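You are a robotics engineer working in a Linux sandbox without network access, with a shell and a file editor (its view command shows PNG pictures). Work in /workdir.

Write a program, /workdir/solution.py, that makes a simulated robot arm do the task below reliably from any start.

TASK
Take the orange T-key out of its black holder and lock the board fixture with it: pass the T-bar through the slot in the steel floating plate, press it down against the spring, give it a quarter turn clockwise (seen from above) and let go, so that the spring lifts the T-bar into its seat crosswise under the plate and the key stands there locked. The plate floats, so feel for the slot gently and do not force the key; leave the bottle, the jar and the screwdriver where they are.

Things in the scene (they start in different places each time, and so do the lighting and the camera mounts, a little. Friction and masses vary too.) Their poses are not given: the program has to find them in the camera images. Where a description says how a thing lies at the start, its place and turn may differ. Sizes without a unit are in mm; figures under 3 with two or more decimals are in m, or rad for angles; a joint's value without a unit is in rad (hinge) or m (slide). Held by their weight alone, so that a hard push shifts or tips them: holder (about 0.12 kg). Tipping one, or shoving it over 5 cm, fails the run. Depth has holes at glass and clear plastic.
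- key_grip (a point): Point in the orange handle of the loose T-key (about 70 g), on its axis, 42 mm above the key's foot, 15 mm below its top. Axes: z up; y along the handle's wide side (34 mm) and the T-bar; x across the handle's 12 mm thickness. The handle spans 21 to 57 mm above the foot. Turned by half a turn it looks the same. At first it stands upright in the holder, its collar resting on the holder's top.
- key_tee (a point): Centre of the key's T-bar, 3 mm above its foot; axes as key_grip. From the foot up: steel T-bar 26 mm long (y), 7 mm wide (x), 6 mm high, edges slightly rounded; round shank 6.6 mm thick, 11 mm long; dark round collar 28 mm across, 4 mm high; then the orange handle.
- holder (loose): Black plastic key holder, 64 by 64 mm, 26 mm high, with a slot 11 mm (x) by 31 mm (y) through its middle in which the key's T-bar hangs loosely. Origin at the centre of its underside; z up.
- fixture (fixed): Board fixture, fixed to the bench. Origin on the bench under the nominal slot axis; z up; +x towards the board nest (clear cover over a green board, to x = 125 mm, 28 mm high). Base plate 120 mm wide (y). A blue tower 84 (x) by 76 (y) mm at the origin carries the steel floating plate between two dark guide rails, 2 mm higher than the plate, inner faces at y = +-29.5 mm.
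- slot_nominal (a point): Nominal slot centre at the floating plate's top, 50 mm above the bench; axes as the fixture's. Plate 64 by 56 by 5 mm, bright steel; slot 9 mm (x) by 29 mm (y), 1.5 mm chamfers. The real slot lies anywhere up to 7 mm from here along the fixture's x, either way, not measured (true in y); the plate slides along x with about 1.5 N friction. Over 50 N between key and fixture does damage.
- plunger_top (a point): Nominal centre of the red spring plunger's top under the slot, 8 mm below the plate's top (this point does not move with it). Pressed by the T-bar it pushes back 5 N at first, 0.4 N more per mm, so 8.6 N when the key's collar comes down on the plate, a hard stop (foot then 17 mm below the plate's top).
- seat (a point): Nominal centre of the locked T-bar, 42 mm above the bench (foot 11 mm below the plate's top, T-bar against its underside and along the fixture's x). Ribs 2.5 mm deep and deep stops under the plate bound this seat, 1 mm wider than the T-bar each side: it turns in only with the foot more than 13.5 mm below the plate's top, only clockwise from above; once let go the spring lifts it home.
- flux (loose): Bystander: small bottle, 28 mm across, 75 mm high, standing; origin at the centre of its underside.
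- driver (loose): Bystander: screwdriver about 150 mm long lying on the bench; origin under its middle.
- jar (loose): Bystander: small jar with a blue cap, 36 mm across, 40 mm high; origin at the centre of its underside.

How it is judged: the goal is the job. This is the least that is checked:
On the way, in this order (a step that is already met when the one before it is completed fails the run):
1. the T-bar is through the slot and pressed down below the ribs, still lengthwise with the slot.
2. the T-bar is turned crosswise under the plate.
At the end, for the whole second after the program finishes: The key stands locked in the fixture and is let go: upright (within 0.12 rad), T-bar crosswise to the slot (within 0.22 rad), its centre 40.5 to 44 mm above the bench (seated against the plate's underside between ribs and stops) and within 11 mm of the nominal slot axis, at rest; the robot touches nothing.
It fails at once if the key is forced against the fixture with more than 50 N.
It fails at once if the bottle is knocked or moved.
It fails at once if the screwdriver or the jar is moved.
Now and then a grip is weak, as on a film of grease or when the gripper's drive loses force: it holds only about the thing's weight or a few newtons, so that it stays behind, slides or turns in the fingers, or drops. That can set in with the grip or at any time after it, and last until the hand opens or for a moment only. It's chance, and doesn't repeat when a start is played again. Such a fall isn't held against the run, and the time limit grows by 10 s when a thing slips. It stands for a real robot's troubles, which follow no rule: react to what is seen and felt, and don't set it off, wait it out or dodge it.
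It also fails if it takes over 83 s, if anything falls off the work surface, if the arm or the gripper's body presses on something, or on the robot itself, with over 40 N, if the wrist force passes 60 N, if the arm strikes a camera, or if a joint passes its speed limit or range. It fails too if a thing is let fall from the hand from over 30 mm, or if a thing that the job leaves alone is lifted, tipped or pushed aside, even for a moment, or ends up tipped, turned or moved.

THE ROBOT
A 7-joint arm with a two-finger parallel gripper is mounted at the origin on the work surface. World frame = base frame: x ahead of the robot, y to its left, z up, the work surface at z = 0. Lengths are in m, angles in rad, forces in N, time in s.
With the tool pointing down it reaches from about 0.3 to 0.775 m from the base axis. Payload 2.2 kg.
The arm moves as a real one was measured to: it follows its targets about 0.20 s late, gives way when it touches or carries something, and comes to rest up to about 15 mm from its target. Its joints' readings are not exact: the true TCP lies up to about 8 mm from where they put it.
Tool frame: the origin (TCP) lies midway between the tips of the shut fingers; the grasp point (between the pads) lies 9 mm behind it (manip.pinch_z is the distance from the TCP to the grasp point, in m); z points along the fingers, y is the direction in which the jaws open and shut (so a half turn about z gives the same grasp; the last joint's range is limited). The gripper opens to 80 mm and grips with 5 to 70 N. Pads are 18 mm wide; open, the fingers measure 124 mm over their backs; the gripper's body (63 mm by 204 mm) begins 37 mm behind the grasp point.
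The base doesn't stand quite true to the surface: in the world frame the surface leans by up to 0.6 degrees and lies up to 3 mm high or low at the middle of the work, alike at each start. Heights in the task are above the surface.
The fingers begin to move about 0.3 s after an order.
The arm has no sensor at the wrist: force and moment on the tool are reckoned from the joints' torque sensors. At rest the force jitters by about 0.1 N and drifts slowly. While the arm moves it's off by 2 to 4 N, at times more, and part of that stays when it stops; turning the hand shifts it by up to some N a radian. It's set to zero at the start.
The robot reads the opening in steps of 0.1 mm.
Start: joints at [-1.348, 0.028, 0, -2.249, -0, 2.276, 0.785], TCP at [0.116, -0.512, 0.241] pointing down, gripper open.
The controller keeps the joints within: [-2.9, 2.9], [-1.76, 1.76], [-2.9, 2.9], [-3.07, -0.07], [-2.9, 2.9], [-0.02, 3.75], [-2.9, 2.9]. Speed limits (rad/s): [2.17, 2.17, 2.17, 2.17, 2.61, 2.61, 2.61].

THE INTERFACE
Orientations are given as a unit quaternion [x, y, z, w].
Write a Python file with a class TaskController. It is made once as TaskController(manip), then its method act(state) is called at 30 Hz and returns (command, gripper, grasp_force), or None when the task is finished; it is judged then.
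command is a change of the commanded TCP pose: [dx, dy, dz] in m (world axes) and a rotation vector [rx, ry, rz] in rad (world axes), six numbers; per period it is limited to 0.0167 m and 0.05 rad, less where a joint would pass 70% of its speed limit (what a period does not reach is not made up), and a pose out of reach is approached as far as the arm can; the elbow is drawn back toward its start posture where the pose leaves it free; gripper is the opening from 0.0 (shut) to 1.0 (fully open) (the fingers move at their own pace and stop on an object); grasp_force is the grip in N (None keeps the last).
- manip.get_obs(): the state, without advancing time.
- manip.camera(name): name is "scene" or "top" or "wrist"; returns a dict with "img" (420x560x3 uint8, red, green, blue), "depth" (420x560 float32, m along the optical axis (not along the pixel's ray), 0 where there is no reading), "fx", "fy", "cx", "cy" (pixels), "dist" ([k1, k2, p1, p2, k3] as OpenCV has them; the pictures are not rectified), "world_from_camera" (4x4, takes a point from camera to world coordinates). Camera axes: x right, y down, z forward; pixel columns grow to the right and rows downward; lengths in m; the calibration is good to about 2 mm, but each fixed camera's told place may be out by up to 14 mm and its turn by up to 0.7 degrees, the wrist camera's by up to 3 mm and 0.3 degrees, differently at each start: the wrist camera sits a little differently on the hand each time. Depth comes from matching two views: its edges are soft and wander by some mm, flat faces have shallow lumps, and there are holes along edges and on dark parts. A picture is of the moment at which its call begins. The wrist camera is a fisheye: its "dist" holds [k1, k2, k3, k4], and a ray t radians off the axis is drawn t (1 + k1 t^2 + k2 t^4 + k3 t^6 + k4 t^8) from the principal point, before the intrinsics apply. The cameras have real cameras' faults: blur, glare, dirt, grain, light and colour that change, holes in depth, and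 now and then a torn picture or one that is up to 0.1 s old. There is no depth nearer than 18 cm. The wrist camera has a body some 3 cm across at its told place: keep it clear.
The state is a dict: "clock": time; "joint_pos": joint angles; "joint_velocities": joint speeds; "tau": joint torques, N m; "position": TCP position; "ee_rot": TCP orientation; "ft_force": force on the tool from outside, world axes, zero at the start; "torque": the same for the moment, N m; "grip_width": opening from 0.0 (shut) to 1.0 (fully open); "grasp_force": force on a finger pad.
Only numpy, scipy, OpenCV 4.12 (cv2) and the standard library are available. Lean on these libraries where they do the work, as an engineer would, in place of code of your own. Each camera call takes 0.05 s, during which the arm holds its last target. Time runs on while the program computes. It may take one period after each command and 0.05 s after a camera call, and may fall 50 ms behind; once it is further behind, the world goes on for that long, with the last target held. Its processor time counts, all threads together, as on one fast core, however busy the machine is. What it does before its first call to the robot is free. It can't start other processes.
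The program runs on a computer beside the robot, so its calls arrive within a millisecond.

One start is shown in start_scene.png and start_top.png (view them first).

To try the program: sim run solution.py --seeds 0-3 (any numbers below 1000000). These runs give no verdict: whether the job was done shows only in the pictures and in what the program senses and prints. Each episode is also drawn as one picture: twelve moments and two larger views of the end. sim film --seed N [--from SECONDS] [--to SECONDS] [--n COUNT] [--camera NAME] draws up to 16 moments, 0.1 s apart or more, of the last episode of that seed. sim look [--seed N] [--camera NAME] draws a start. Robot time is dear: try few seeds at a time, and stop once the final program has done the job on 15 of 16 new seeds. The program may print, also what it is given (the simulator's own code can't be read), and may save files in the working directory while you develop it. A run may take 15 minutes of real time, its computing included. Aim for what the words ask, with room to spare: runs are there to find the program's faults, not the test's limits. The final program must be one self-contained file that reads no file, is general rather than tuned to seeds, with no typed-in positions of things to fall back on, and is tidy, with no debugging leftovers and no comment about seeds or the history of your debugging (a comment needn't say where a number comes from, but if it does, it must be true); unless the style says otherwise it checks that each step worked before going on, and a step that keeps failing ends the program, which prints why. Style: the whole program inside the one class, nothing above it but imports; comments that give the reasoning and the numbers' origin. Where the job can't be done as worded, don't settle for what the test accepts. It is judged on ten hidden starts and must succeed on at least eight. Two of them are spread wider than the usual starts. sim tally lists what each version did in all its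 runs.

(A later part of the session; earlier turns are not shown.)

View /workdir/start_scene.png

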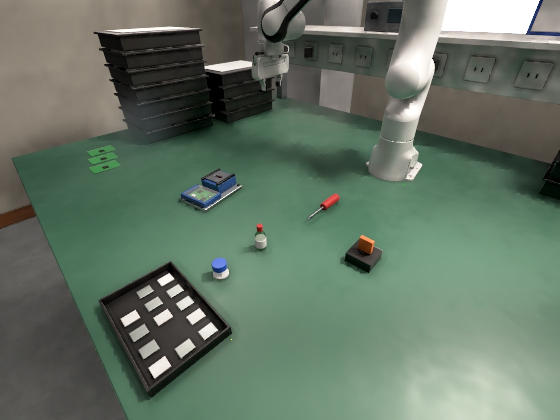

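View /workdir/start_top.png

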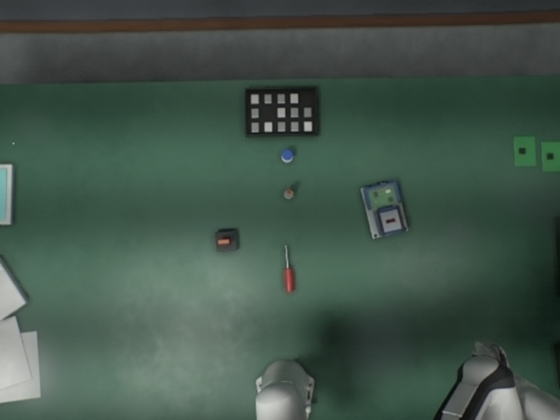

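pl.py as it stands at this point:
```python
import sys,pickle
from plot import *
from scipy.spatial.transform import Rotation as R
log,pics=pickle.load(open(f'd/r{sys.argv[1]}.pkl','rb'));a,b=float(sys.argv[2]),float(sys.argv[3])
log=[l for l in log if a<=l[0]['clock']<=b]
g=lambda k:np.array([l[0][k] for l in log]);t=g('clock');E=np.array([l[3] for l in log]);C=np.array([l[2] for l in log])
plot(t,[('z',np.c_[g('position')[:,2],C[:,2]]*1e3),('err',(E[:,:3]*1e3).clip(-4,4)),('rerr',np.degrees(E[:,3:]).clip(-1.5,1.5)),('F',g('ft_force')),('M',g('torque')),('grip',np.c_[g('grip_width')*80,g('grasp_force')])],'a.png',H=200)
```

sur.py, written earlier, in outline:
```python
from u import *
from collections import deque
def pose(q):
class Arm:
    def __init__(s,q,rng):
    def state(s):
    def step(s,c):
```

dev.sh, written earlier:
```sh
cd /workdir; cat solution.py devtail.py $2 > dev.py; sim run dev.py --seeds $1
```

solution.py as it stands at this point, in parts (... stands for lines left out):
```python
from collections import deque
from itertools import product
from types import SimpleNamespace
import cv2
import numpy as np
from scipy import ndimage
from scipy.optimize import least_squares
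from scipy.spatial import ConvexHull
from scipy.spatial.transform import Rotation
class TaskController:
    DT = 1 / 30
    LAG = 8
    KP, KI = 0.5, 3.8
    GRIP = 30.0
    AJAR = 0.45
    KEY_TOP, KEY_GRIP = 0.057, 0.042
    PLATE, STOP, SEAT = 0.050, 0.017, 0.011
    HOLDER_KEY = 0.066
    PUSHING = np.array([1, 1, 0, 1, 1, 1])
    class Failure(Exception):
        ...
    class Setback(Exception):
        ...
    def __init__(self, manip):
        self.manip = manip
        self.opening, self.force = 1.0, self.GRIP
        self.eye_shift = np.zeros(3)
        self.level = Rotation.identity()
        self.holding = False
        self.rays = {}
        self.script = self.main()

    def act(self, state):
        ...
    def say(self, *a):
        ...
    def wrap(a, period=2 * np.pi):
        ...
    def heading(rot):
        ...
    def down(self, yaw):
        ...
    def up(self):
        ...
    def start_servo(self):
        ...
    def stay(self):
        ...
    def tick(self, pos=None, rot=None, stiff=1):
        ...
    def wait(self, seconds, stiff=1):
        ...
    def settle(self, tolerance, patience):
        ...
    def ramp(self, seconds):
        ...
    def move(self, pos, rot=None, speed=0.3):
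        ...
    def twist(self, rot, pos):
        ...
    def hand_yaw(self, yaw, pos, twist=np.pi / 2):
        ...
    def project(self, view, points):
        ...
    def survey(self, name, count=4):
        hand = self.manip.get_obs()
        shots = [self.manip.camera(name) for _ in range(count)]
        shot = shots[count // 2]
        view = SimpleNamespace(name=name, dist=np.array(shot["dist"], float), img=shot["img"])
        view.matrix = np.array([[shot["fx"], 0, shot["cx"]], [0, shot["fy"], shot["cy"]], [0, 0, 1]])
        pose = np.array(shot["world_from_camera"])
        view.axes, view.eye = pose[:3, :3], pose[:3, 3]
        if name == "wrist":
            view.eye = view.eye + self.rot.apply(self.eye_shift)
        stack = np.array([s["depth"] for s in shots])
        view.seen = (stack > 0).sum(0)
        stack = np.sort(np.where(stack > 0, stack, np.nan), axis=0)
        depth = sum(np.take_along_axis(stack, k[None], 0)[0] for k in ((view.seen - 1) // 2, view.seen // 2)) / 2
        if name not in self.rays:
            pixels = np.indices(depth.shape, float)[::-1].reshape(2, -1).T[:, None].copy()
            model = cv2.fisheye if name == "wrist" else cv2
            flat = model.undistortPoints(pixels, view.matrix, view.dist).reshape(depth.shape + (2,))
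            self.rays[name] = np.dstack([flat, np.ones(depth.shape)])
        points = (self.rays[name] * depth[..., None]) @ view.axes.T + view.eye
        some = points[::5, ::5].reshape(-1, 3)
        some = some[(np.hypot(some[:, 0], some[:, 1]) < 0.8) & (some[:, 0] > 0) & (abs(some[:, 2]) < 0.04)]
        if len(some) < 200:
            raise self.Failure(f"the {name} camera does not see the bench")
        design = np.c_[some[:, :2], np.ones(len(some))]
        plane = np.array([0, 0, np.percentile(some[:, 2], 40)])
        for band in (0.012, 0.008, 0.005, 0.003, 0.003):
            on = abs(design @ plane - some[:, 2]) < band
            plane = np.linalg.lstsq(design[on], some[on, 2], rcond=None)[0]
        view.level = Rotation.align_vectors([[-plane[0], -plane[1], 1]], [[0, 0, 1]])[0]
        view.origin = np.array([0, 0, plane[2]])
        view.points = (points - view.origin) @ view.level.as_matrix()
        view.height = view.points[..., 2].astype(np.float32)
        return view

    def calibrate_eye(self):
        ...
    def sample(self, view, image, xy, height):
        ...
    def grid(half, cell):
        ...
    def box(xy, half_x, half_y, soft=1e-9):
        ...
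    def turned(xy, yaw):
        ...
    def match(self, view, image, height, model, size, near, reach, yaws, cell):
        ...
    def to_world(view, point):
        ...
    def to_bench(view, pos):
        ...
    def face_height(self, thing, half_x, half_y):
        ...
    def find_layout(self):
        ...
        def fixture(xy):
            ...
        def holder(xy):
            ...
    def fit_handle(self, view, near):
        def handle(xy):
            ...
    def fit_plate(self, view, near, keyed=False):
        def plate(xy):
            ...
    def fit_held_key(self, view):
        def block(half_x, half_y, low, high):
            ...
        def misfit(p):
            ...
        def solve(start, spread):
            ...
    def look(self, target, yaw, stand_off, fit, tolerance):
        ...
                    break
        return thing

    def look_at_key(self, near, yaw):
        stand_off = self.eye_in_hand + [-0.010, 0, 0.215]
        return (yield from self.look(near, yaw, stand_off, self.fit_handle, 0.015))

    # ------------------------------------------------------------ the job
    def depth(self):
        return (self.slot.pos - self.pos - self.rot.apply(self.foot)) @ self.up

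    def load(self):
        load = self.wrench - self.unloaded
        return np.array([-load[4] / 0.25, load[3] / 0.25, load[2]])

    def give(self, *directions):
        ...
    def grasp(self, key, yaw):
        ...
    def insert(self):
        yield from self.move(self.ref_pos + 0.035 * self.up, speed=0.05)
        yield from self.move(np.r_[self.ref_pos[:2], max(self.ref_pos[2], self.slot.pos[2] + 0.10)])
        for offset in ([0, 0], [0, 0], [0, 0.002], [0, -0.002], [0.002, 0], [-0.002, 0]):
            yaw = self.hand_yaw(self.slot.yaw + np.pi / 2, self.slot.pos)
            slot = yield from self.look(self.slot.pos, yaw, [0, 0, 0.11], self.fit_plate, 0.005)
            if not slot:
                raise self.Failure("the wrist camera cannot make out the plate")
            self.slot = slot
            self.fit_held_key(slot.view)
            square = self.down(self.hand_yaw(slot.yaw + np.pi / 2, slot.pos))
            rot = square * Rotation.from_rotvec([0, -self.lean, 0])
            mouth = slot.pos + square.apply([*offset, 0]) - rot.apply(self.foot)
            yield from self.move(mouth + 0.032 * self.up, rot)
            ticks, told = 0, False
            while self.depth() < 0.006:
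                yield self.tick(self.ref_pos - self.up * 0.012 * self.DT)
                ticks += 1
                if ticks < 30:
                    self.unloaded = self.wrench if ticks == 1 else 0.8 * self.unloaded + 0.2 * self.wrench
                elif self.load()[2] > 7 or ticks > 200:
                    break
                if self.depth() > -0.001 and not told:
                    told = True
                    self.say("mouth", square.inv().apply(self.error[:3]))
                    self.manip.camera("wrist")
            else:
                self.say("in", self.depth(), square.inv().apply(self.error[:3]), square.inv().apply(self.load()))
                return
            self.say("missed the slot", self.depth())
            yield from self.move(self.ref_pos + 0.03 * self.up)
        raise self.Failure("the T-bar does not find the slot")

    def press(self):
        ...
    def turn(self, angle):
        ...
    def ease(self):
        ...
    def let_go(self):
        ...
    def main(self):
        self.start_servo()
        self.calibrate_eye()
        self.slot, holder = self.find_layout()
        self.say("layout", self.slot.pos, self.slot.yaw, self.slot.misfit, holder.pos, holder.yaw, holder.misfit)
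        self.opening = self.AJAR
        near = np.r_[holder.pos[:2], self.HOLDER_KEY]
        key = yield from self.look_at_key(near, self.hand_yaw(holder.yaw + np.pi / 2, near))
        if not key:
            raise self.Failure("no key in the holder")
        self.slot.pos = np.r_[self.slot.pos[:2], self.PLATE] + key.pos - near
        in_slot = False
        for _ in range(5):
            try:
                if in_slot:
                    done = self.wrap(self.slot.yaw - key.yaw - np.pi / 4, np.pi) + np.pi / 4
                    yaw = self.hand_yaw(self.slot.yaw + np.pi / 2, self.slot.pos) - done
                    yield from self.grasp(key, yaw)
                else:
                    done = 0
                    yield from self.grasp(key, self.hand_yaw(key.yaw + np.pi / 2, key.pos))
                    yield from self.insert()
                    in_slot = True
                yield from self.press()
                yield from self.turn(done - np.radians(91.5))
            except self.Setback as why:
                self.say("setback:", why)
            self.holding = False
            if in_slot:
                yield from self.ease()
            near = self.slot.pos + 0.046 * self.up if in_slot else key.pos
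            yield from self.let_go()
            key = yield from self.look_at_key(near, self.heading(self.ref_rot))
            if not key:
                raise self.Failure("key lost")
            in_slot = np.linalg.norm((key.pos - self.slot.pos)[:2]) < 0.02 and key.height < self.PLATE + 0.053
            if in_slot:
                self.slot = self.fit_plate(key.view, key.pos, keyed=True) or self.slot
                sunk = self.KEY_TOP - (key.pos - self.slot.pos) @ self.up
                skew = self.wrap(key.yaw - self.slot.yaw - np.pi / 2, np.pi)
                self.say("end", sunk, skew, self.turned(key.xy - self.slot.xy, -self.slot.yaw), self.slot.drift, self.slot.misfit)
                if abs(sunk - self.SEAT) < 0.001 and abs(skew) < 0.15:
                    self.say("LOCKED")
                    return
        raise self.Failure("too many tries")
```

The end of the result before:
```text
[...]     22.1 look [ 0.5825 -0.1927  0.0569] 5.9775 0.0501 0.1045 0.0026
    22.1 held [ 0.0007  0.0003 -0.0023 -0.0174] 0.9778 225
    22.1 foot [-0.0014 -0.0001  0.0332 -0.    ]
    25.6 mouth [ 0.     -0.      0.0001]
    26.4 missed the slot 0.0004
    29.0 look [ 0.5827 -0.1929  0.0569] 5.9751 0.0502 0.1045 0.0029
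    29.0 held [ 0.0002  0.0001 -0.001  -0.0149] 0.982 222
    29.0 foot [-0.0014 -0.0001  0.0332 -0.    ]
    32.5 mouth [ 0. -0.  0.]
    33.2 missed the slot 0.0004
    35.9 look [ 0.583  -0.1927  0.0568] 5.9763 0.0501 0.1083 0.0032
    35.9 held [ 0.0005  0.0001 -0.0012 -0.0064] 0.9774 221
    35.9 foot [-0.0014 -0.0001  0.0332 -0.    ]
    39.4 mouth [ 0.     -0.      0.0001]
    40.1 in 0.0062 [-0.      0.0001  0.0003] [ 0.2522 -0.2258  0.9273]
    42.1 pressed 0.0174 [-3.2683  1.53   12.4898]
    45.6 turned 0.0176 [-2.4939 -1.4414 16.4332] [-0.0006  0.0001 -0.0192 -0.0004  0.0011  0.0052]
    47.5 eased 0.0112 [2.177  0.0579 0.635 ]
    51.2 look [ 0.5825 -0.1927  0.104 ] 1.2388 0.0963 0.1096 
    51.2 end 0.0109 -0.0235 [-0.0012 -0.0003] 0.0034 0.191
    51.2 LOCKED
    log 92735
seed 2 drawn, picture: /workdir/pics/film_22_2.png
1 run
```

```bash
cd /workdir; cat > mo.py <<'E'
import sys,pickle,cv2,numpy as np
ims=[]
for k in sys.argv[1:]:
  log,pics=pickle.load(open(f'd/r{k}.pkl','rb'));G={}
  for n,t,d,st in pics:
    if n=='wrist': G.setdefault(t,[]).append(d)
  ims+=[cv2.resize(cv2.normalize(ds[0]['img'][215:305,205:295,::-1],None,0,255,cv2.NORM_MINMAX),None,fx=5,fy=5,interpolation=cv2.INTER_CUBIC) for t,ds in G.items() if len(ds)==1]
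while len(ims)%4: ims.append(ims[0]*0)
cv2.imwrite('m.png',np.vstack([np.hstack(ims[i:i+4]) for i in range(0,len(ims),4)]))
E
python3 mo.py 92735; python3 pl.py 92735 15 50
```

View /workdir/m.png

View /workdir/a.png

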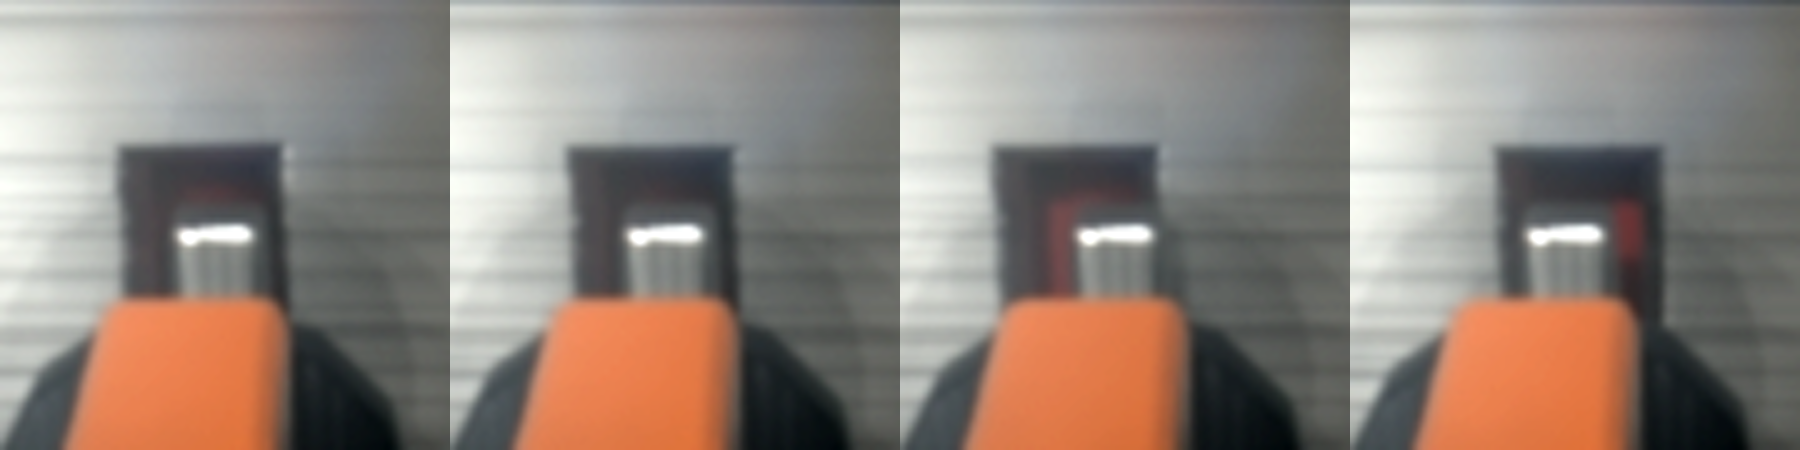

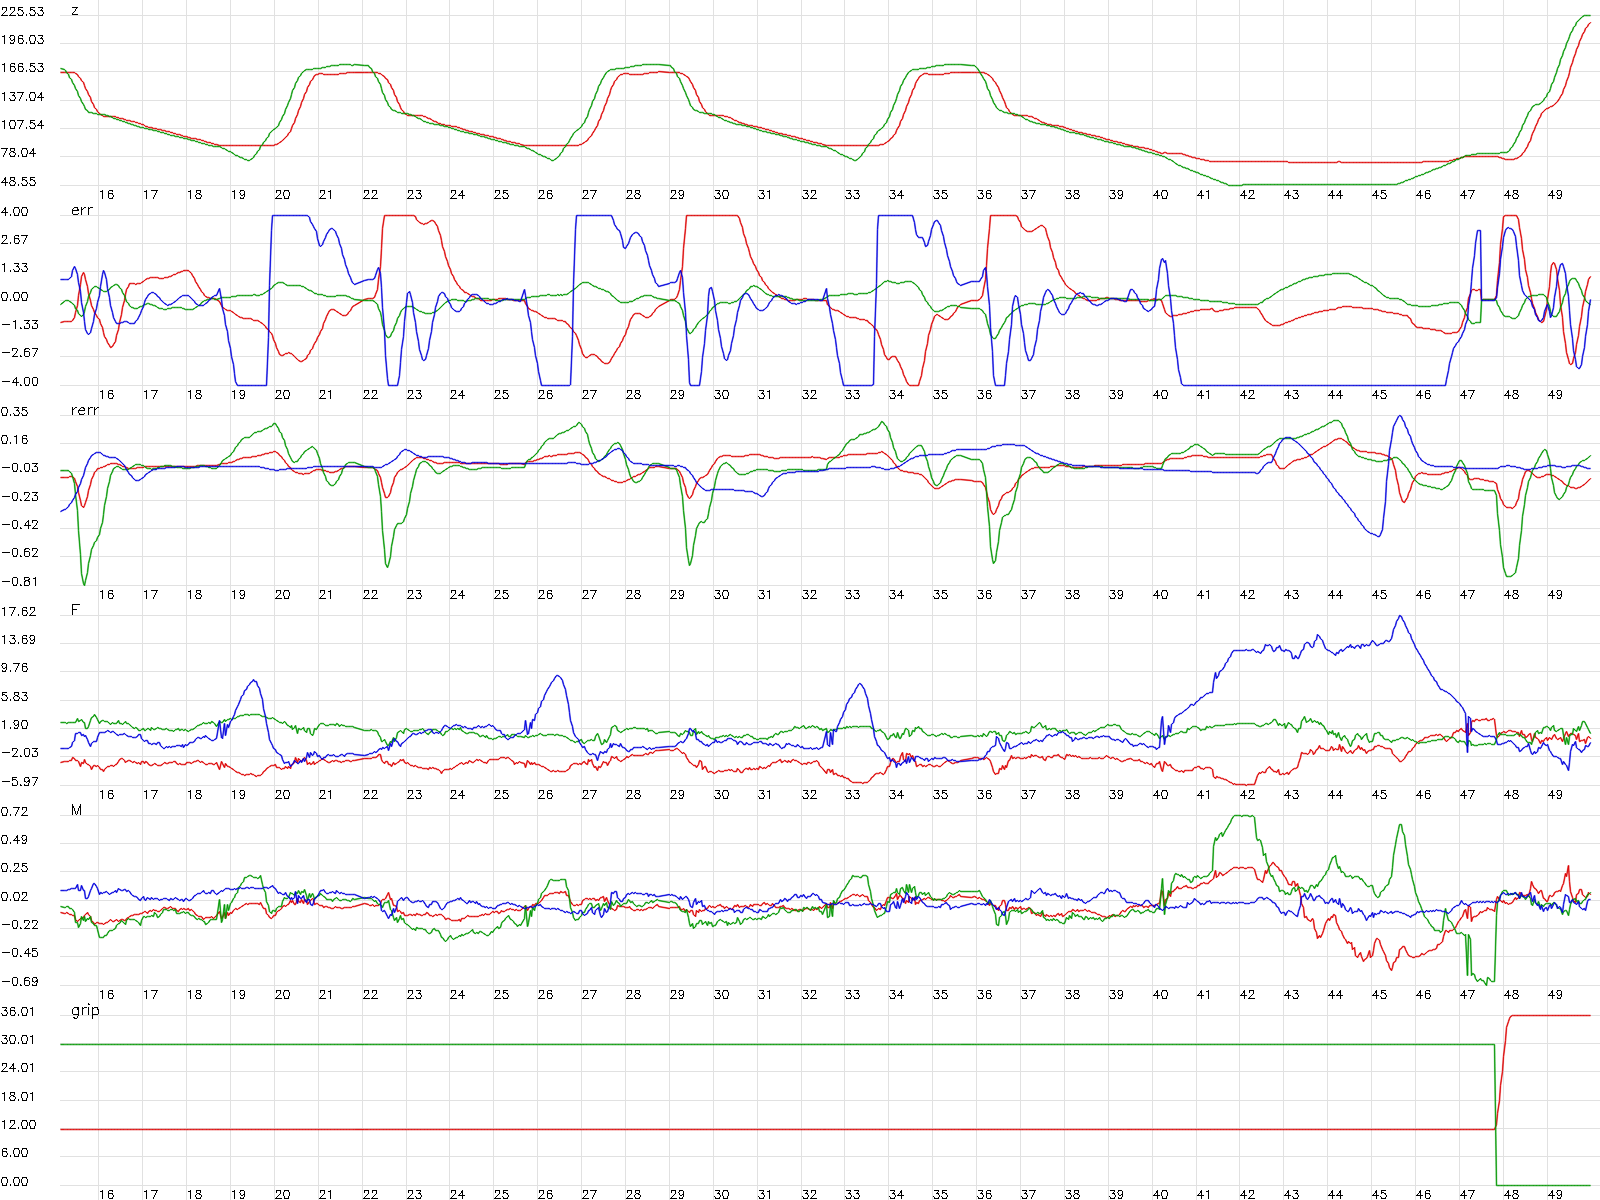

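```bash
cd /workdir; python3 - <<'E'
import pickle,numpy as np
from solution import *
log,pics=pickle.load(open('d/r92735.pkl','rb'))
for a in (18.6,32.4):
  for l in [l for l in log if a<l[0]['clock']<a+1.2][::2]:
    s=l[0];print(round(s['clock'],2),(s['position']*1e3).round(2),s['ft_force'].round(1),s['torque'].round(2))
  print()
class M:
    def __init__(s,d): s.d=d
    def get_obs(s):pass
    def camera(s,n): return s.d
for f in (0,1):
  for t,d,st in pickle.load(open(f'd/p1_{f}.pkl','rb'))[1]:
    if t in('f200','f0.13'):
      c=TaskController(M(d));c.script=iter([0]);c.act(st);v=c.survey('wrist');c.slot=SimpleNamespace(yaw=c.heading(c.rot)-np.pi/2)
      s=c.fit_plate(v,np.r_[c.pos[:2],.056]);print(t,s and (s.pos*1e3).round(1),s and s.misfit,v.level.as_rotvec().round(4))
E
```

```text
18.61 [ 582.11 -191.21   91.39] [-3.2  2.8  0.2] [-0.13 -0.14  0.09]
18.68 [ 582.14 -191.2    90.53] [-2.8  2.2  0.5] [-0.11 -0.14  0.06]
18.79 [ 582.48 -191.28   89.93] [-2.8  2.6  0.6] [-0.13 -0.17  0.1 ]
18.86 [ 582.63 -191.31   89.85] [-3.5  3.1  2.5] [-0.09 -0.02  0.1 ]
18.93 [ 582.7  -191.34   89.85] [-3.5  3.1  2.4] [-0.09 -0.02  0.11]
18.99 [ 582.76 -191.36   89.82] [-3.5  3.3  2.9] [-0.08 -0.01  0.1 ]
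19.06 [ 582.84 -191.39   89.79] [-3.9  3.2  3.6] [-0.07  0.03  0.11]
19.12 [ 582.94 -191.43   89.76] [-4.1  3.3  4.4] [-0.05  0.07  0.1 ]
19.19 [ 583.05 -191.47   89.73] [-4.2  3.6  5.2] [-0.05  0.12  0.12]
19.26 [ 583.13 -191.5    89.7 ] [-4.5  3.6  6.3] [-0.03  0.16  0.11]
19.32 [ 583.18 -191.52   89.68] [-4.6  3.8  7.1] [-0.02  0.2   0.11]
19.39 [ 583.18 -191.52   89.65] [-4.5  3.8  7.7] [-0.02  0.21  0.12]
19.46 [ 583.22 -191.53   89.62] [-4.4  3.8  8.2] [-0.01  0.22  0.12]
19.52 [ 583.3  -191.56   89.6 ] [-4.5  3.8  8.7] [-0.01  0.21  0.12]
19.59 [ 583.32 -191.57   89.62] [-4.8  3.8  8.4] [-0.01  0.21  0.12]
19.66 [ 583.38 -191.58   89.66] [-4.6  3.9  7.4] [-0.02  0.21  0.11]
19.73 [ 583.45 -191.61   89.72] [-4.4  3.6  5.9] [-0.04  0.15  0.12]
19.79 [ 583.55 -191.64   89.8 ] [-4.   3.6  3.6] [-0.06  0.08  0.12]

32.42 [ 584.56 -191.67   91.64] [-3.2  1.8 -0.9] [-0.04 -0.08  0.03]
32.49 [ 584.57 -191.72   90.87] [-3.7  1.6 -0.7] [-0.05 -0.1  -0.01]
32.61 [ 584.77 -191.85   89.94] [-3.8  1.4 -0.4] [-0.04 -0.13 -0.02]
32.67 [ 584.93 -191.91   89.89] [-4.3  1.8  1.3] [-0.   -0.02 -0.02]
32.74 [ 585.04 -191.94   89.87] [-4.5  1.7  1.8] [-0.01  0.02 -0.02]
32.81 [ 585.09 -191.95   89.86] [-4.4  1.7  1.5] [-0.02 -0.01 -0.02]
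32.88 [ 585.16 -191.97   89.83] [-4.6  1.8  2.7] [ 0.    0.04 -0.01]
32.94 [ 585.25 -192.     89.8 ] [-4.7  1.9  3.6] [ 0.01  0.09 -0.01]
33.01 [ 585.35 -192.04   89.77] [-5.   1.9  4.5] [ 0.03  0.12 -0.01]
33.08 [ 585.44 -192.07   89.74] [-5.1  2.1  5.7] [ 0.04  0.16 -0.  ]
33.14 [ 585.5  -192.09   89.72] [-5.4  2.1  6.2] [ 0.05  0.19 -0.02]
33.21 [ 585.51 -192.09   89.69] [-5.6  2.1  6.9] [ 0.07  0.21 -0.03]
33.27 [ 585.54 -192.1    89.67] [-5.7  2.1  7.6] [ 0.06  0.21 -0.03]
33.34 [ 585.61 -192.13   89.65] [-5.6  2.2  8.1] [ 0.05  0.21 -0.02]
33.41 [ 585.63 -192.14   89.67] [-5.7  2.2  7.7] [ 0.06  0.22 -0.02]
33.48 [ 585.68 -192.15   89.71] [-5.7  2.2  6.7] [ 0.04  0.22 -0.02]
33.54 [ 585.75 -192.17   89.76] [-5.4  2.1  5.1] [ 0.01  0.14 -0.02]

f200 [ 582.7 -195.4   55.8] 0.12600150645206343 [-0.017  -0.0159  0.    ]
f0.13 [ 581.8 -194.4   55.8] 0.1317560154314332 [-0.0155 -0.0166  0.    ]
f200 [571.6 228.2  56.9] 0.1263086629630925 [-0.002  -0.0183  0.    ]
f0.13 [570.3 228.5  56.9] 0.13329167918037235 [-0.0009 -0.0174  0.    ]
```

```bash
cd /workdir; python3 - <<'E'
s=open('solution.py').read()
a=s.index("        for offset in ([0, 0], [0, 0]");b=s.index("            yield from self.move(mouth + 0.032")
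s=s[:a]+'''        if self.creep is None:
            high = yield from self.look_at_slot(0.20, 0.015)
            low = yield from self.look_at_slot(0.11, 0.005)
            self.creep = np.clip((low.pos - high.pos) / (high.range - low.range), -0.025, 0.025)
            self.say("creep", self.creep)
        else:
            yield from self.look_at_slot(0.11, 0.005)
        for offset in ([0, 0], [0, 0.0015], [0, -0.0015], [0.002, 0], [-0.002, 0], [0, 0]):
            slot = self.slot
            self.fit_held_key(slot.view)
            square = self.down(self.hand_yaw(slot.yaw + np.pi / 2, slot.pos))
            rot = square * Rotation.from_rotvec([0, -self.lean, 0])
            slot.pos = slot.pos + self.creep * (slot.range - self.foot[2])
            mouth = slot.pos + square.apply([*offset, 0]) - rot.apply(self.foot)
'''+s[b:]
s=s.replace('''self.ref_pos + 0.03 * self.up)
        raise''','''self.ref_pos + 0.03 * self.up)
            yield from self.look_at_slot(0.11, 0.005)
        raise''')
s=s.replace('''    # ------------------------------------------------------------ the job
''','''    def look_at_slot(self, height, tolerance):
        yaw = self.hand_yaw(self.slot.yaw + np.pi / 2, self.slot.pos)
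        slot = yield from self.look(self.slot.pos, yaw, [0, 0, height], self.fit_plate, tolerance)
        if not slot:
            raise self.Failure("the wrist camera cannot make out the plate")
        slot.range = (self.pos - slot.pos) @ self.up
        self.slot = slot
        return slot

    # ------------------------------------------------------------ the job
''')
s=s.replace("        self.holding = False\n        self.rays","        self.holding = False\n        self.creep = None\n        self.rays")
s=s.replace("        hand = self.manip.get_obs()\n","")
open('solution.py','w').write(s)
E
bash dev.sh 2-7 | grep -v -e fingers -e layout -e drawn
```

```text
seed 2: ran (34.05 s, 0.3 s of it while the program computed)
  peaks (forces smoothed over 0.04 s; joint_speed as a share of its limit): {'wrist_N': 15.81, 'joint_speed': 0.28}
  printed:
    0.0 eye [ 0.0015 -0.0006 -0.0009]
    5.1 look [0.4616 0.321  0.0721] 2.9641 0.0662 0.0919 
    8.7 grip 0.0118 29.8209 [-0.0009 -0.      0.0332]
    13.9 look [ 0.5836 -0.1944  0.0569] 5.9749 0.0501 0.1128 0.0021
    15.4 look [ 0.5832 -0.1947  0.0567] 5.9715 0.0501 0.1185 0.002
    17.6 look [ 0.5822 -0.1926  0.0568] 5.9723 0.0501 0.1094 0.0024
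    17.6 creep [-0.0108  0.0231  0.0016]
    17.6 held [-0.0004 -0.0001 -0.0004  0.0028] 0.9773 220
    17.6 foot [-0.0015 -0.0002  0.0332  0.    ]
    21.2 mouth [0.     0.0008 0.0001]
    21.8 in 0.006 [-0.      0.0011  0.0004] [ 0.1949 -0.3153  1.2217]
    23.7 pressed 0.0176 [-2.6403  1.7676 12.3028]
    27.2 turned 0.0178 [-2.6143 -0.4601 14.8282] [-0.0004 -0.0001 -0.0159 -0.0008  0.0005  0.005 ]
    29.0 eased 0.0115 [ 0.8852 -0.7234  1.0461]
    32.7 look [ 0.5823 -0.1917  0.1041] 1.2245 0.0962 0.1099 
    32.7 end 0.0109 -0.0374 [-0.0005  0.0005] 0.0021 0.1928
    32.7 LOCKED
    log 92735
seed 3: ran (31.31 s, 0.29 s of it while the program computed)
  peaks (forces smoothed over 0.04 s; joint_speed as a share of its limit): {'wrist_N': 13.84, 'joint_speed': 0.36}
  printed:
    0.0 eye [-0.0005 -0.0004  0.    ]
    4.3 look [ 0.4425 -0.3315  0.0735] 2.6941 0.066 0.0949 
    8.0 grip 0.0118 29.999 [ 0.0006 -0.      0.0331]
    13.1 look [0.5842 0.1292 0.0576] 0.0871 0.0499 0.1241 0.001
    15.3 look [0.583  0.1302 0.0574] 0.0857 0.0499 0.106 0.0012
    15.3 creep [-0.0145  0.0112 -0.0019]
    15.3 held [ 0.0035  0.0003 -0.0019  0.0134] 0.9053 264
    15.3 foot [0.003  0.     0.0331 0.    ]
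    18.9 mouth [0.0001 0.0007 0.    ]
    19.6 in 0.0062 [0.0001 0.0012 0.0003] [-0.0978  0.6299 -0.3855]
    21.2 pressed 0.0178 [-1.4241 -0.1943  9.8672]
    24.7 turned 0.0179 [ 0.14   -1.7836 13.7471] [-0.0002  0.0004 -0.0123 -0.0006  0.0023  0.0054]
    26.3 eased 0.0118 [ 2.0926 -0.1511  1.1315]
    29.9 look [0.5836 0.1315 0.1047] 1.6401 0.096 0.1055 
    29.9 end 0.0109 -0.0154 [-0.001   0.0006] 0.0017 0.1929
    29.9 LOCKED
    log 16988
seed 4: ran (43.91 s, 0.26 s of it while the program computed)
  peaks (forces smoothed over 0.04 s; joint_speed as a share of its limit): {'wrist_N': 17.41, 'joint_speed': 0.28}
  printed:
    0.0 eye [-0.0009 -0.0003 -0.004 ]
    5.1 look [0.567  0.3033 0.0753] 2.9677 0.0657 0.1038 
    6.8 look [0.5677 0.3031 0.0753] 2.9712 0.0657 0.108 
    10.4 grip 0.0119 2.6117 [-0.0004 -0.      0.0335]
    14.7 look [0.5724 0.3024 0.0753] 2.9985 0.0656 0.1093 
    18.6 grip 0.0118 29.7345 [-0.0003 -0.      0.0332]
    23.5 look [ 0.5211 -0.1053  0.0601] 5.9761 0.0497 0.1141 0.0043
    25.1 look [ 0.5206 -0.1057  0.0598] 5.9705 0.0497 0.1193 0.0041
    27.3 look [ 0.5196 -0.1038  0.0591] 5.9698 0.0497 0.1083 0.004
    27.3 creep [-0.0111  0.0209 -0.0075]
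    27.3 held [-0.0003 -0.0001  0.0012 -0.001 ] 0.9327 223
    27.3 foot [-0.     -0.      0.0332 -0.    ]
    30.9 mouth [ 0.      0.0008 -0.    ]
    31.6 in 0.0063 [0.0001 0.0008 0.0001] [ 1.0521 -0.0995  1.8738]
    33.5 pressed 0.0167 [-3.9751  2.4103 12.7611]
    37.0 turned 0.0169 [-1.1082 -0.5169 17.47  ] [-0.0006 -0.0021 -0.0182 -0.0018 -0.0018  0.003 ]
    38.9 eased 0.0106 [ 3.4673  1.9139 -0.6494]
    42.5 look [ 0.5192 -0.1038  0.1064] 1.2311 0.0956 0.1124 
    42.5 end 0.0112 -0.0303 [-0.0012 -0.0007] 0.0037 0.1818
    42.5 LOCKED
    log 29668
seed 5: ran (36.06 s, 0.31 s of it while the program computed)
  peaks (forces smoothed over 0.04 s; joint_speed as a share of its limit): {'wrist_N': 21.54, 'joint_speed': 0.45}
  printed:
    0.0 eye [-0.0022 -0.001  -0.0034]
    6.3 look [ 0.6035 -0.302   0.0737] 2.4654 0.0661 0.1106 
    8.0 look [ 0.6034 -0.3025  0.0737] 2.4485 0.0662 0.0983 
    12.5 grip 0.0118 29.8651 [-0.     -0.      0.0332]
    17.6 look [0.4669 0.1227 0.0573] 6.1237 0.05 0.1434 0.0065
    19.6 look [0.4655 0.1242 0.0573] 6.1281 0.0501 0.1191 0.0068
    19.6 creep [-0.0153  0.0168  0.    ]
    19.6 held [ 0.0025 -0.     -0.0016 -0.0093] 0.9956 227
    19.6 foot [ 0.002  -0.0002  0.0332 -0.    ]
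    23.2 mouth [ 0.0004  0.0008 -0.    ]
    23.8 in 0.0061 [0.0004 0.0003 0.0004] [ 0.0486 -0.4781  0.7788]
    25.7 pressed 0.0185 [-1.1007 -1.2454 12.7276]
    29.2 turned 0.0186 [-5.3748 -0.2059 19.0247] [ 0.0013  0.0044 -0.0157  0.0017 -0.0028  0.0044]
    31.0 eased 0.0132 [-1.5141 -3.3197  1.1641]
    34.7 look [0.459  0.1258 0.1045] 1.3829 0.0963 0.1047 
    34.7 end 0.0109 -0.0387 [-0.0012  0.0005] -0.0001 0.1987
    34.7 LOCKED
    log 21769
seed 6: ran (34.82 s, 0.27 s of it while the program computed)
  peaks (forces smoothed over 0.04 s; joint_speed as a share of its limit): {'wrist_N': 16.11, 'joint_speed': 0.28}
  printed:
    0.0 eye [-0.0004 -0.0011  0.0013]
    5.4 look [0.5307 0.1979 0.0724] 0.0594 0.0661 0.0894 
    7.1 look [0.5314 0.1977 0.0726] 0.0747 0.0661 0.0994 
    11.2 grip 0.0118 29.991 [-0.0004 -0.      0.0331]
    16.1 look [ 0.5228 -0.2154  0.0577] -0.0748 0.05 0.1308 0.0066
    18.3 look [ 0.5218 -0.2137  0.0573] -0.0749 0.05 0.1033 0.0068
    18.3 creep [-0.0114  0.0187 -0.0039]
    18.3 held [ 0.0018  0.0002 -0.0004  0.0094] 0.9744 234
    18.3 foot [0.001  0.0001 0.0331 0.    ]
    21.9 mouth [-0.0002  0.0007  0.    ]
    22.5 in 0.0061 [-0.0004  0.0009  0.0004] [ 0.2674 -1.3394  0.7935]
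    24.4 pressed 0.0172 [-2.8142  2.4767 12.7576]
    27.9 turned 0.0172 [-2.8883  0.6591 15.3612] [ 0.0007 -0.0002 -0.0176  0.0003  0.0019  0.0049]
    29.8 eased 0.0109 [0.4421 0.4276 0.0526]
    33.5 look [ 0.5173 -0.2121  0.1044] 1.4857 0.0962 0.0981 
    33.5 end 0.0109 -0.0111 [-0.0012  0.0011] 0.0023 0.197
    33.5 LOCKED
    log 41880
seed 7: ran (40.87 s, 0.27 s of it while the program computed)
  peaks (forces smoothed over 0.04 s; joint_speed as a share of its limit): {'wrist_N': 19.06, 'joint_speed': 0.37}
  printed:
    0.0 eye [-0.0005  0.0006 -0.0003]
    5.6 look [ 0.5916 -0.2725  0.0728] 0.2969 0.066 0.0893 
    9.2 grip 0.0118 29.9964 [ 0.0002 -0.      0.0332]
    14.6 look [0.5036 0.3305 0.0571] 6.0903 0.0499 0.1249 -0.0007
    16.9 look [0.5017 0.3314 0.0571] 6.0878 0.05 0.1064 -0.0009
    16.9 creep [-0.0206  0.0108 -0.0001]
    16.9 held [ 0.0029  0.0001 -0.0009  0.0175] 0.9751 241
    16.9 foot [ 0.0023 -0.      0.0332  0.    ]
    20.5 mouth [-0.0001  0.0001 -0.0001]
    21.3 missed the slot 0.0019
    23.9 look [0.5018 0.3315 0.0571] 6.0858 0.05 0.1135 -0.0006
    23.9 held [ 0.0007  0.0002 -0.0015  0.0037] 0.9874 239
    23.9 foot [ 0.0022 -0.      0.0332  0.    ]
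    27.4 mouth [0.0006 0.0007 0.    ]
    28.1 in 0.0061 [0.0005 0.0008 0.0004] [-0.8552  0.1578  1.7712]
    30.3 pressed 0.0188 [-2.9395  0.0354 12.512 ]
    33.8 turned 0.0189 [ 2.3696 -2.4842 16.5785] [-0.0001  0.0003 -0.0214 -0.0005 -0.0005  0.0056]
    35.8 eased 0.0125 [0.8922 1.3633 0.4717]
    39.5 look [0.5054 0.3324 0.1039] 1.3424 0.096 0.1101 
    39.5 end 0.011 -0.0364 [-0.0006  0.0004] 0.0027 0.1861
    39.5 LOCKED
    log 41108
6 run
```

```bash
cd /workdir; python3 mo.py 92735 16988 29668 21769 41880 41108; python3 pl.py 21769 19 34
```

View /workdir/m.png

View /workdir/a.png

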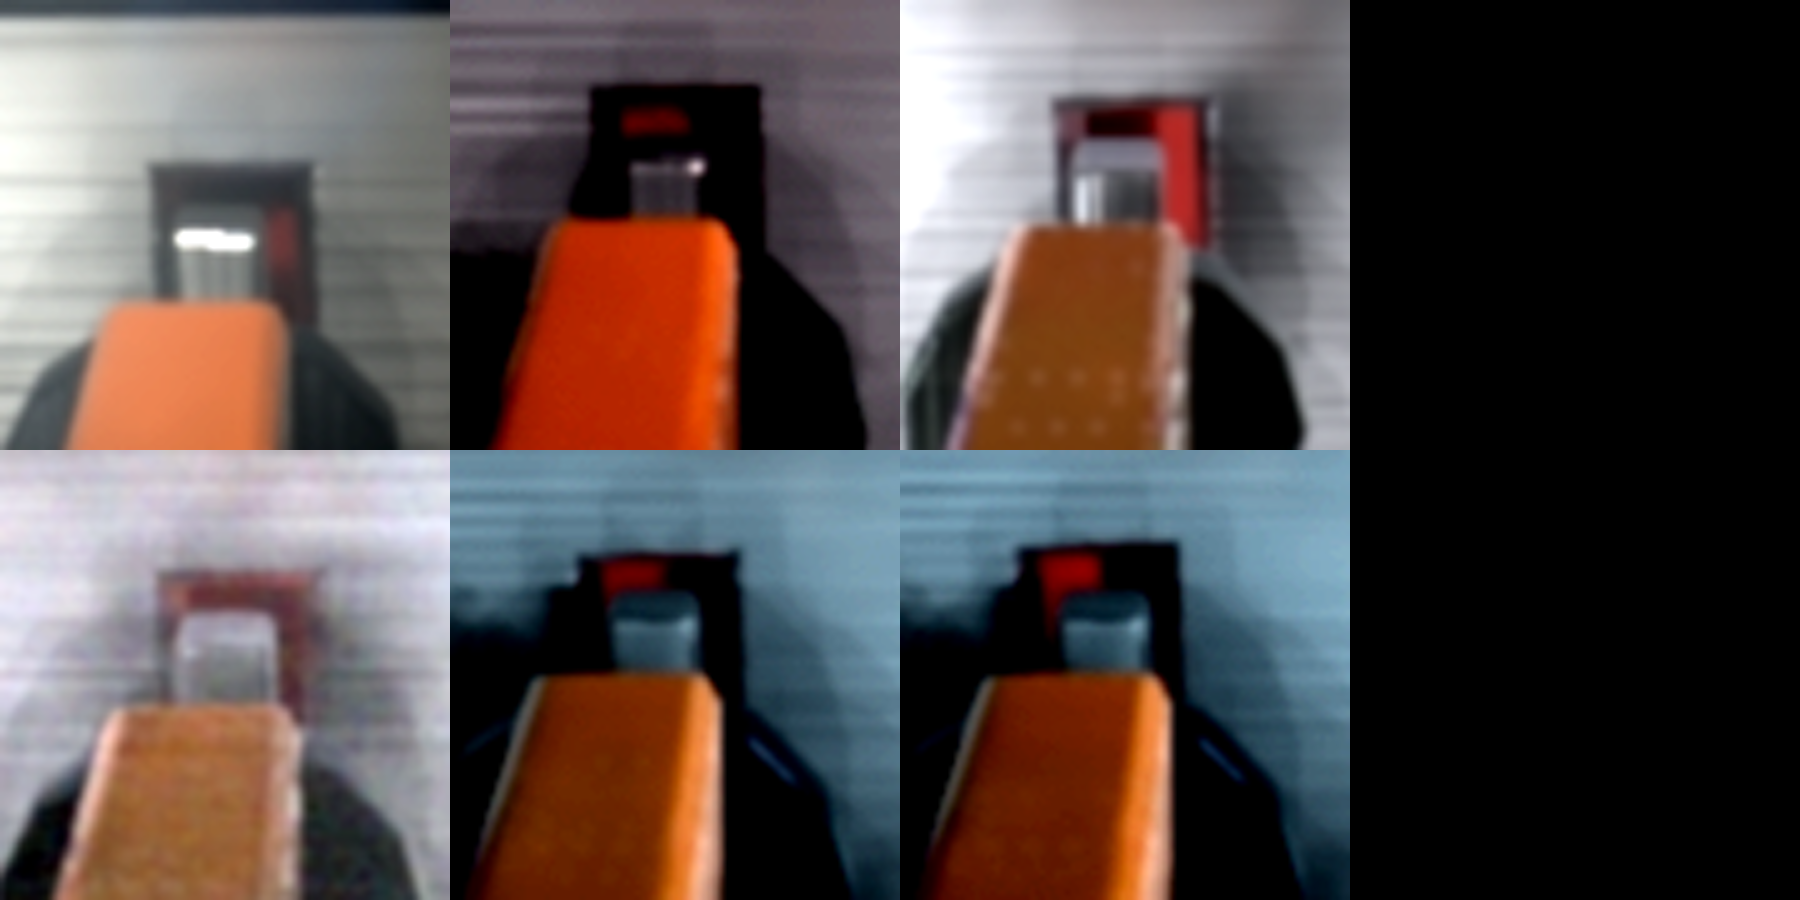

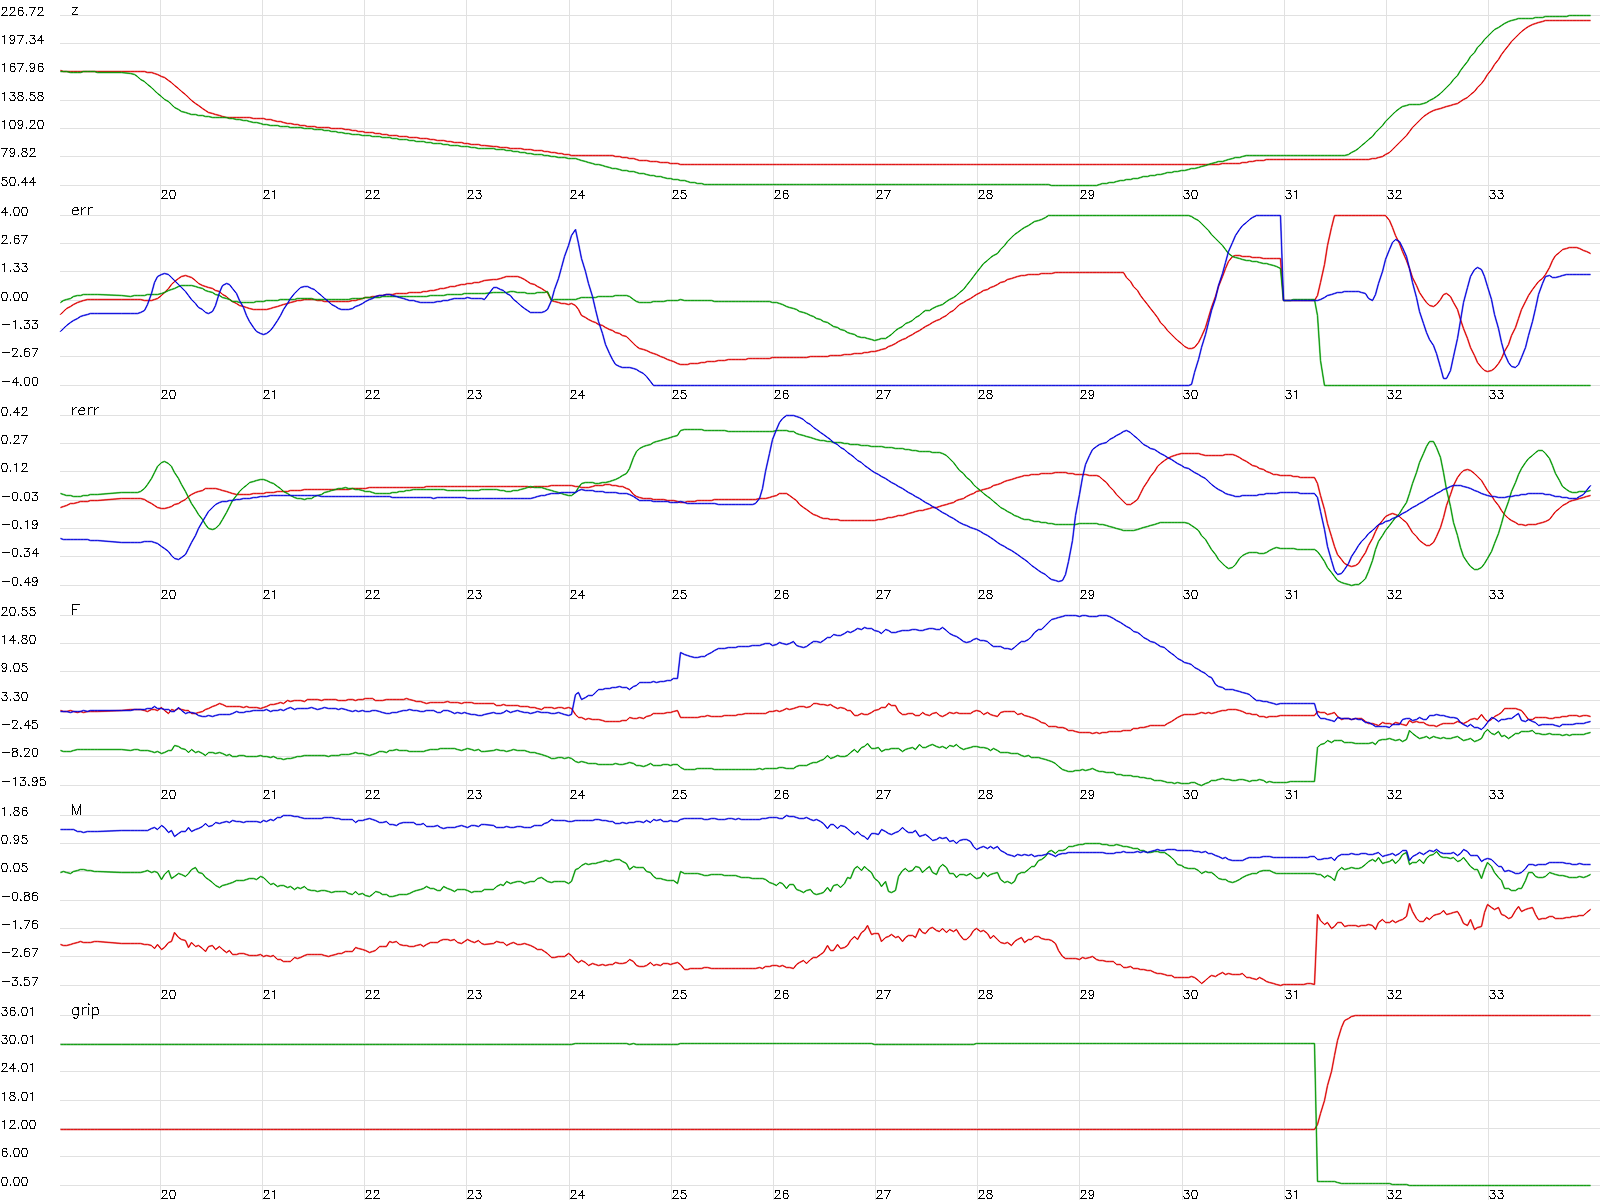

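```bash
cd /workdir; export OMP_NUM_THREADS=1 OPENBLAS_NUM_THREADS=1; python3 - <<'E'
import pickle,numpy as np
from scipy.spatial.transform import Rotation as R
log,pics=pickle.load(open('d/r41108.pkl','rb'))
for a in (20.4,27.3):
  L=[l for l in log if a<l[0]['clock']<a+1.]
  r=R.from_quat(L[0][0]['ee_rot']).inv()
  for l in L[::2]:
    s=l[0];print(round(s['clock'],2),(r.apply(s['position']-[.5,.33,.09])*1e3).round(2),r.apply(s['ft_force']).round(1),r.apply(s['torque']).round(2))
  print()
E
cat > tune2.py <<'E'
from sur import *
from solution import TaskController as B
from multiprocessing import Pool
class C(B):
    def main(s):
        s.start_servo();R=s.down(s.yaw);g=s.goal;up=np.array([0,0,1.]);out=np.r_[g[:2],0]/np.hypot(*g[:2])
        yield from s.move(g+up*.167+s.rng.normal(0,.006,3),R);yield from s.settle(.0015,.6);yield from s.wait(.4,0)
        yield from s.move(g+up*.077+s.rng.normal(0,.001,3),R);yield from s.settle(.0015,.6);yield from s.wait(.4,0)
        s.t0=s.state['clock'];d=up-s.SL*out
        yield from s.move(g+d*s.H,R)
        s.E=[]
        while s.pos[2]>g[2]-.003:
            yield s.tick(s.ref_pos-(d if s.ref_pos[2]>g[2]-s.END else up)*s.V*s.DT)
            if abs(s.pos[2]-g[2])<.001: s.E.append(np.r_[(s.pos-g)[:2],s.error[3:]])
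def trial(a):
    par,seed=a;rng=np.random.default_rng(seed);c=C(None);c.__dict__.update(par);c.rng=rng
    c.goal=np.array([rng.uniform(.37,.63),rng.uniform(-.3,.3),.088]);c.yaw=np.pi/2+rng.uniform(-.35,.35)
    arm=Arm(ik(np.array([.5,-np.sign(c.goal[1])*.2,.16]),c.down(1.5)),rng)
    while (r:=c.act({**arm.state(),'grip_width':1,'ft_force':np.zeros(3),'torque':np.zeros(3)})) is not None: arm.step(r[0])
    E=np.array(c.E);return np.linalg.norm(E[:,:2],axis=1).max()*1e3,np.degrees(np.linalg.norm(E[:,2:],axis=1).max()),c.state['clock']-c.t0
if __name__=='__main__':
  base=dict(H=.032,V=.012,SL=0,END=0)
  with Pool(4) as p:
    for d in ({},dict(SL=.1),dict(SL=.2),dict(SL=.35),dict(SL=-.1),dict(SL=-.2),dict(SL=-.35),dict(SL=.25,H=.025),dict(SL=.25,KI=3)):
        r=np.array(p.map(trial,[({**base,**d},s) for s in range(32)]));print(d,r.mean(0).round(2),r.max(0).round(2),flush=True)
E
python3 tune2.py
```

```text
20.43 [-0.13 -0.94 -1.46] [-2.5 -4.8  0.8] [ 0.6  -0.28 -0.35]
20.55 [-0.11 -0.9  -0.02] [-2.5 -4.8  0.3] [ 0.63 -0.24 -0.35]
20.62 [-0.13 -0.9   0.71] [-2.5 -4.6  0.4] [ 0.61 -0.24 -0.35]
20.68 [-0.11 -0.85  1.21] [-2.8 -5.  -1.2] [ 0.69 -0.3  -0.35]
20.75 [ 0.03 -0.68  1.13] [-2.8 -5.  -0.9] [ 0.67 -0.3  -0.37]
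20.82 [ 0.12 -0.56  1.12] [-2.7 -5.  -1.1] [ 0.68 -0.29 -0.36]
20.88 [ 0.16 -0.5   1.23] [-2.9 -5.1 -2.2] [ 0.72 -0.31 -0.35]
20.95 [ 0.23 -0.42  1.29] [-2.9 -5.2 -2.8] [ 0.75 -0.32 -0.36]
21.02 [ 0.3  -0.32  1.36] [-3.  -5.6 -3.8] [ 0.8  -0.36 -0.37]
21.08 [ 0.36 -0.22  1.42] [-3.4 -5.8 -4.7] [ 0.86 -0.41 -0.39]
21.15 [ 0.41 -0.15  1.48] [-3.9 -6.2 -5.9] [ 0.95 -0.48 -0.4 ]
21.22 [ 0.41 -0.16  1.52] [-4.  -6.2 -6.6] [ 0.96 -0.49 -0.39]
21.28 [ 0.41 -0.17  1.57] [-4.2 -6.3 -7.4] [ 0.99 -0.51 -0.4 ]
21.35 [ 0.4  -0.17  1.63] [-4.3 -6.5 -8.1] [ 1.03 -0.55 -0.41]

27.32 [-0.67  0.07 -2.32] [-3.2 -4.  -1. ] [ 0.59 -0.27 -0.34]
27.38 [-0.69  0.04 -1.59] [-3.2 -3.9 -0.7] [ 0.57 -0.29 -0.33]
27.5 [-0.75 -0.01 -0.25] [-2.8 -4.3 -0.3] [ 0.58 -0.26 -0.34]
27.57 [-0.81 -0.05  0.48] [-3.1 -4.3 -0.2] [ 0.59 -0.3  -0.36]
27.63 [-0.85 -0.08  1.12] [-3.1 -4.3 -0.4] [ 0.61 -0.31 -0.36]
27.7 [-0.88 -0.1   1.66] [-3.4 -4.2 -0.3] [ 0.59 -0.33 -0.37]
27.77 [-0.9  -0.11  2.2 ] [-3.5 -4.1 -0.5] [ 0.59 -0.34 -0.36]
27.83 [-0.88 -0.1   2.81] [-3.8 -4.  -0.7] [ 0.57 -0.36 -0.36]
27.9 [-0.82 -0.04  3.51] [-3.9 -4.2 -0.8] [ 0.6  -0.37 -0.38]
27.97 [-0.71 -0.01  4.34] [-3.9 -4.1 -0.8] [ 0.62 -0.37 -0.38]
28.03 [-0.56 -0.01  5.27] [-3.9 -4.1 -1. ] [ 0.63 -0.36 -0.37]
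28.1 [-0.43 -0.01  6.26] [-4.6 -4.4 -1.1] [ 0.65 -0.49 -0.4 ]
28.17 [-0.43 -0.    7.28] [-4.3 -4.7 -1.4] [ 0.74 -0.41 -0.4 ]
28.23 [-0.42 -0.01  8.29] [-3.9 -4.9 -1.3] [ 0.77 -0.37 -0.38]

{} [0.34 0.04 3.83] [1.61 0.18 3.87]
{'SL': 0.1} [0.25 0.03 3.84] [0.78 0.13 3.87]
{'SL': 0.2} [0.34 0.03 3.85] [0.73 0.07 3.87]
{'SL': 0.35} [0.39 0.04 3.86] [0.77 0.1  3.87]
{'SL': -0.1} [0.57 0.04 3.83] [1.2  0.15 3.9 ]
{'SL': -0.2} [0.51 0.05 3.84] [1.77 0.12 3.87]
{'SL': -0.35} [0.4  0.05 3.87] [0.91 0.11 3.9 ]
{'SL': 0.25, 'H': 0.025} [0.35 0.05 3.3 ] [0.74 0.09 3.33]
{'SL': 0.25, 'KI': 3} [0.32 0.03 3.85] [0.86 0.09 3.87]
```

```bash
cd /workdir; python3 - <<'E'
from sur import *
for r in (.42,.5,.58):
 for az in (-1.1,0,1.1):
  p=np.array([r*np.cos(az),r*np.sin(az),.02]);R0=Rot.from_euler('xz',[np.pi,az+np.pi/2]);q=ik(p,R0);out=[];vm=0
  for a in list(np.linspace(0,50,30))+[50]*40+list(np.linspace(50,-52,60))+[-52]*60:
    R=R0*Rot.from_rotvec([0,np.radians(a),0]);q0=q.copy()
    for k in range(2):
      x,B=pose(q);J=jac(q,x);Ji=np.linalg.pinv(J);q=q+Ji@np.r_[p-x,(R*B.inv()).as_rotvec()]+(k==0)*.02*(np.eye(7)-Ji@J)@(Q0-q)
    out.append(q);vm=max(vm,abs(q-q0).max()*30)
  print(r,az,out[69].round(2),out[-1].round(2),round(vm,2),fk(out[69])[2][3:,2].round(2),fk(out[-1])[2][3:,2].round(2))
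E
```

```text
0.42 -1.1 [-2.62  1.07  1.   -2.45 -0.27  2.57 -1.11] [-0.87  0.52  0.07 -2.35 -1.12  2.1   0.49] 1.79 [0.45 0.18 0.18 0.16] [0.57 0.22 0.22 0.15]
0.42 0 [-1.59  1.17  1.02 -2.44 -0.47  2.53 -0.97] [-0.15  0.57  0.44 -2.33 -1.26  1.93  0.55] 1.31 [0.42 0.17 0.17 0.16] [0.56 0.22 0.22 0.15]
0.42 1.1 [-0.54  1.26  1.04 -2.42 -0.62  2.48 -0.87] [ 0.69  0.67  0.7  -2.33 -1.37  1.78  0.58] 1.09 [0.39 0.17 0.17 0.16] [0.54 0.22 0.22 0.15]
0.5 -1.1 [-2.4   1.08  0.97 -2.2  -0.11  2.5  -1.15] [-0.84  0.63 -0.   -2.11 -1.06  2.08  0.34] 1.28 [0.44 0.19 0.19 0.16] [0.54 0.22 0.22 0.15]
0.5 0 [-1.38  1.21  1.02 -2.2  -0.34  2.47 -1.  ] [-0.07  0.67  0.35 -2.09 -1.22  1.92  0.41] 1.06 [0.41 0.17 0.17 0.16] [0.53 0.22 0.22 0.15]
0.5 1.1 [-0.34  1.3   1.06 -2.18 -0.5   2.43 -0.89] [ 0.79  0.75  0.6  -2.08 -1.35  1.77  0.44] 0.96 [0.38 0.17 0.17 0.16] [0.52 0.22 0.22 0.15]
0.58 -1.1 [-2.17  1.1   0.9  -1.92  0.03  2.39 -1.19] [-0.8   0.78 -0.07 -1.84 -0.97  2.05  0.18] 1.01 [0.43 0.19 0.19 0.16] [0.5  0.21 0.21 0.15]
0.58 0 [-1.17  1.23  0.99 -1.91 -0.22  2.38 -1.04] [ 0.02  0.8   0.24 -1.82 -1.16  1.9   0.26] 0.9 [0.4  0.18 0.18 0.16] [0.5  0.21 0.21 0.15]
0.58 1.1 [-0.13  1.32  1.05 -1.91 -0.37  2.35 -0.94] [ 0.91  0.86  0.49 -1.81 -1.31  1.77  0.29] 0.85 [0.37 0.17 0.17 0.16] [0.48 0.22 0.22 0.15]
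```

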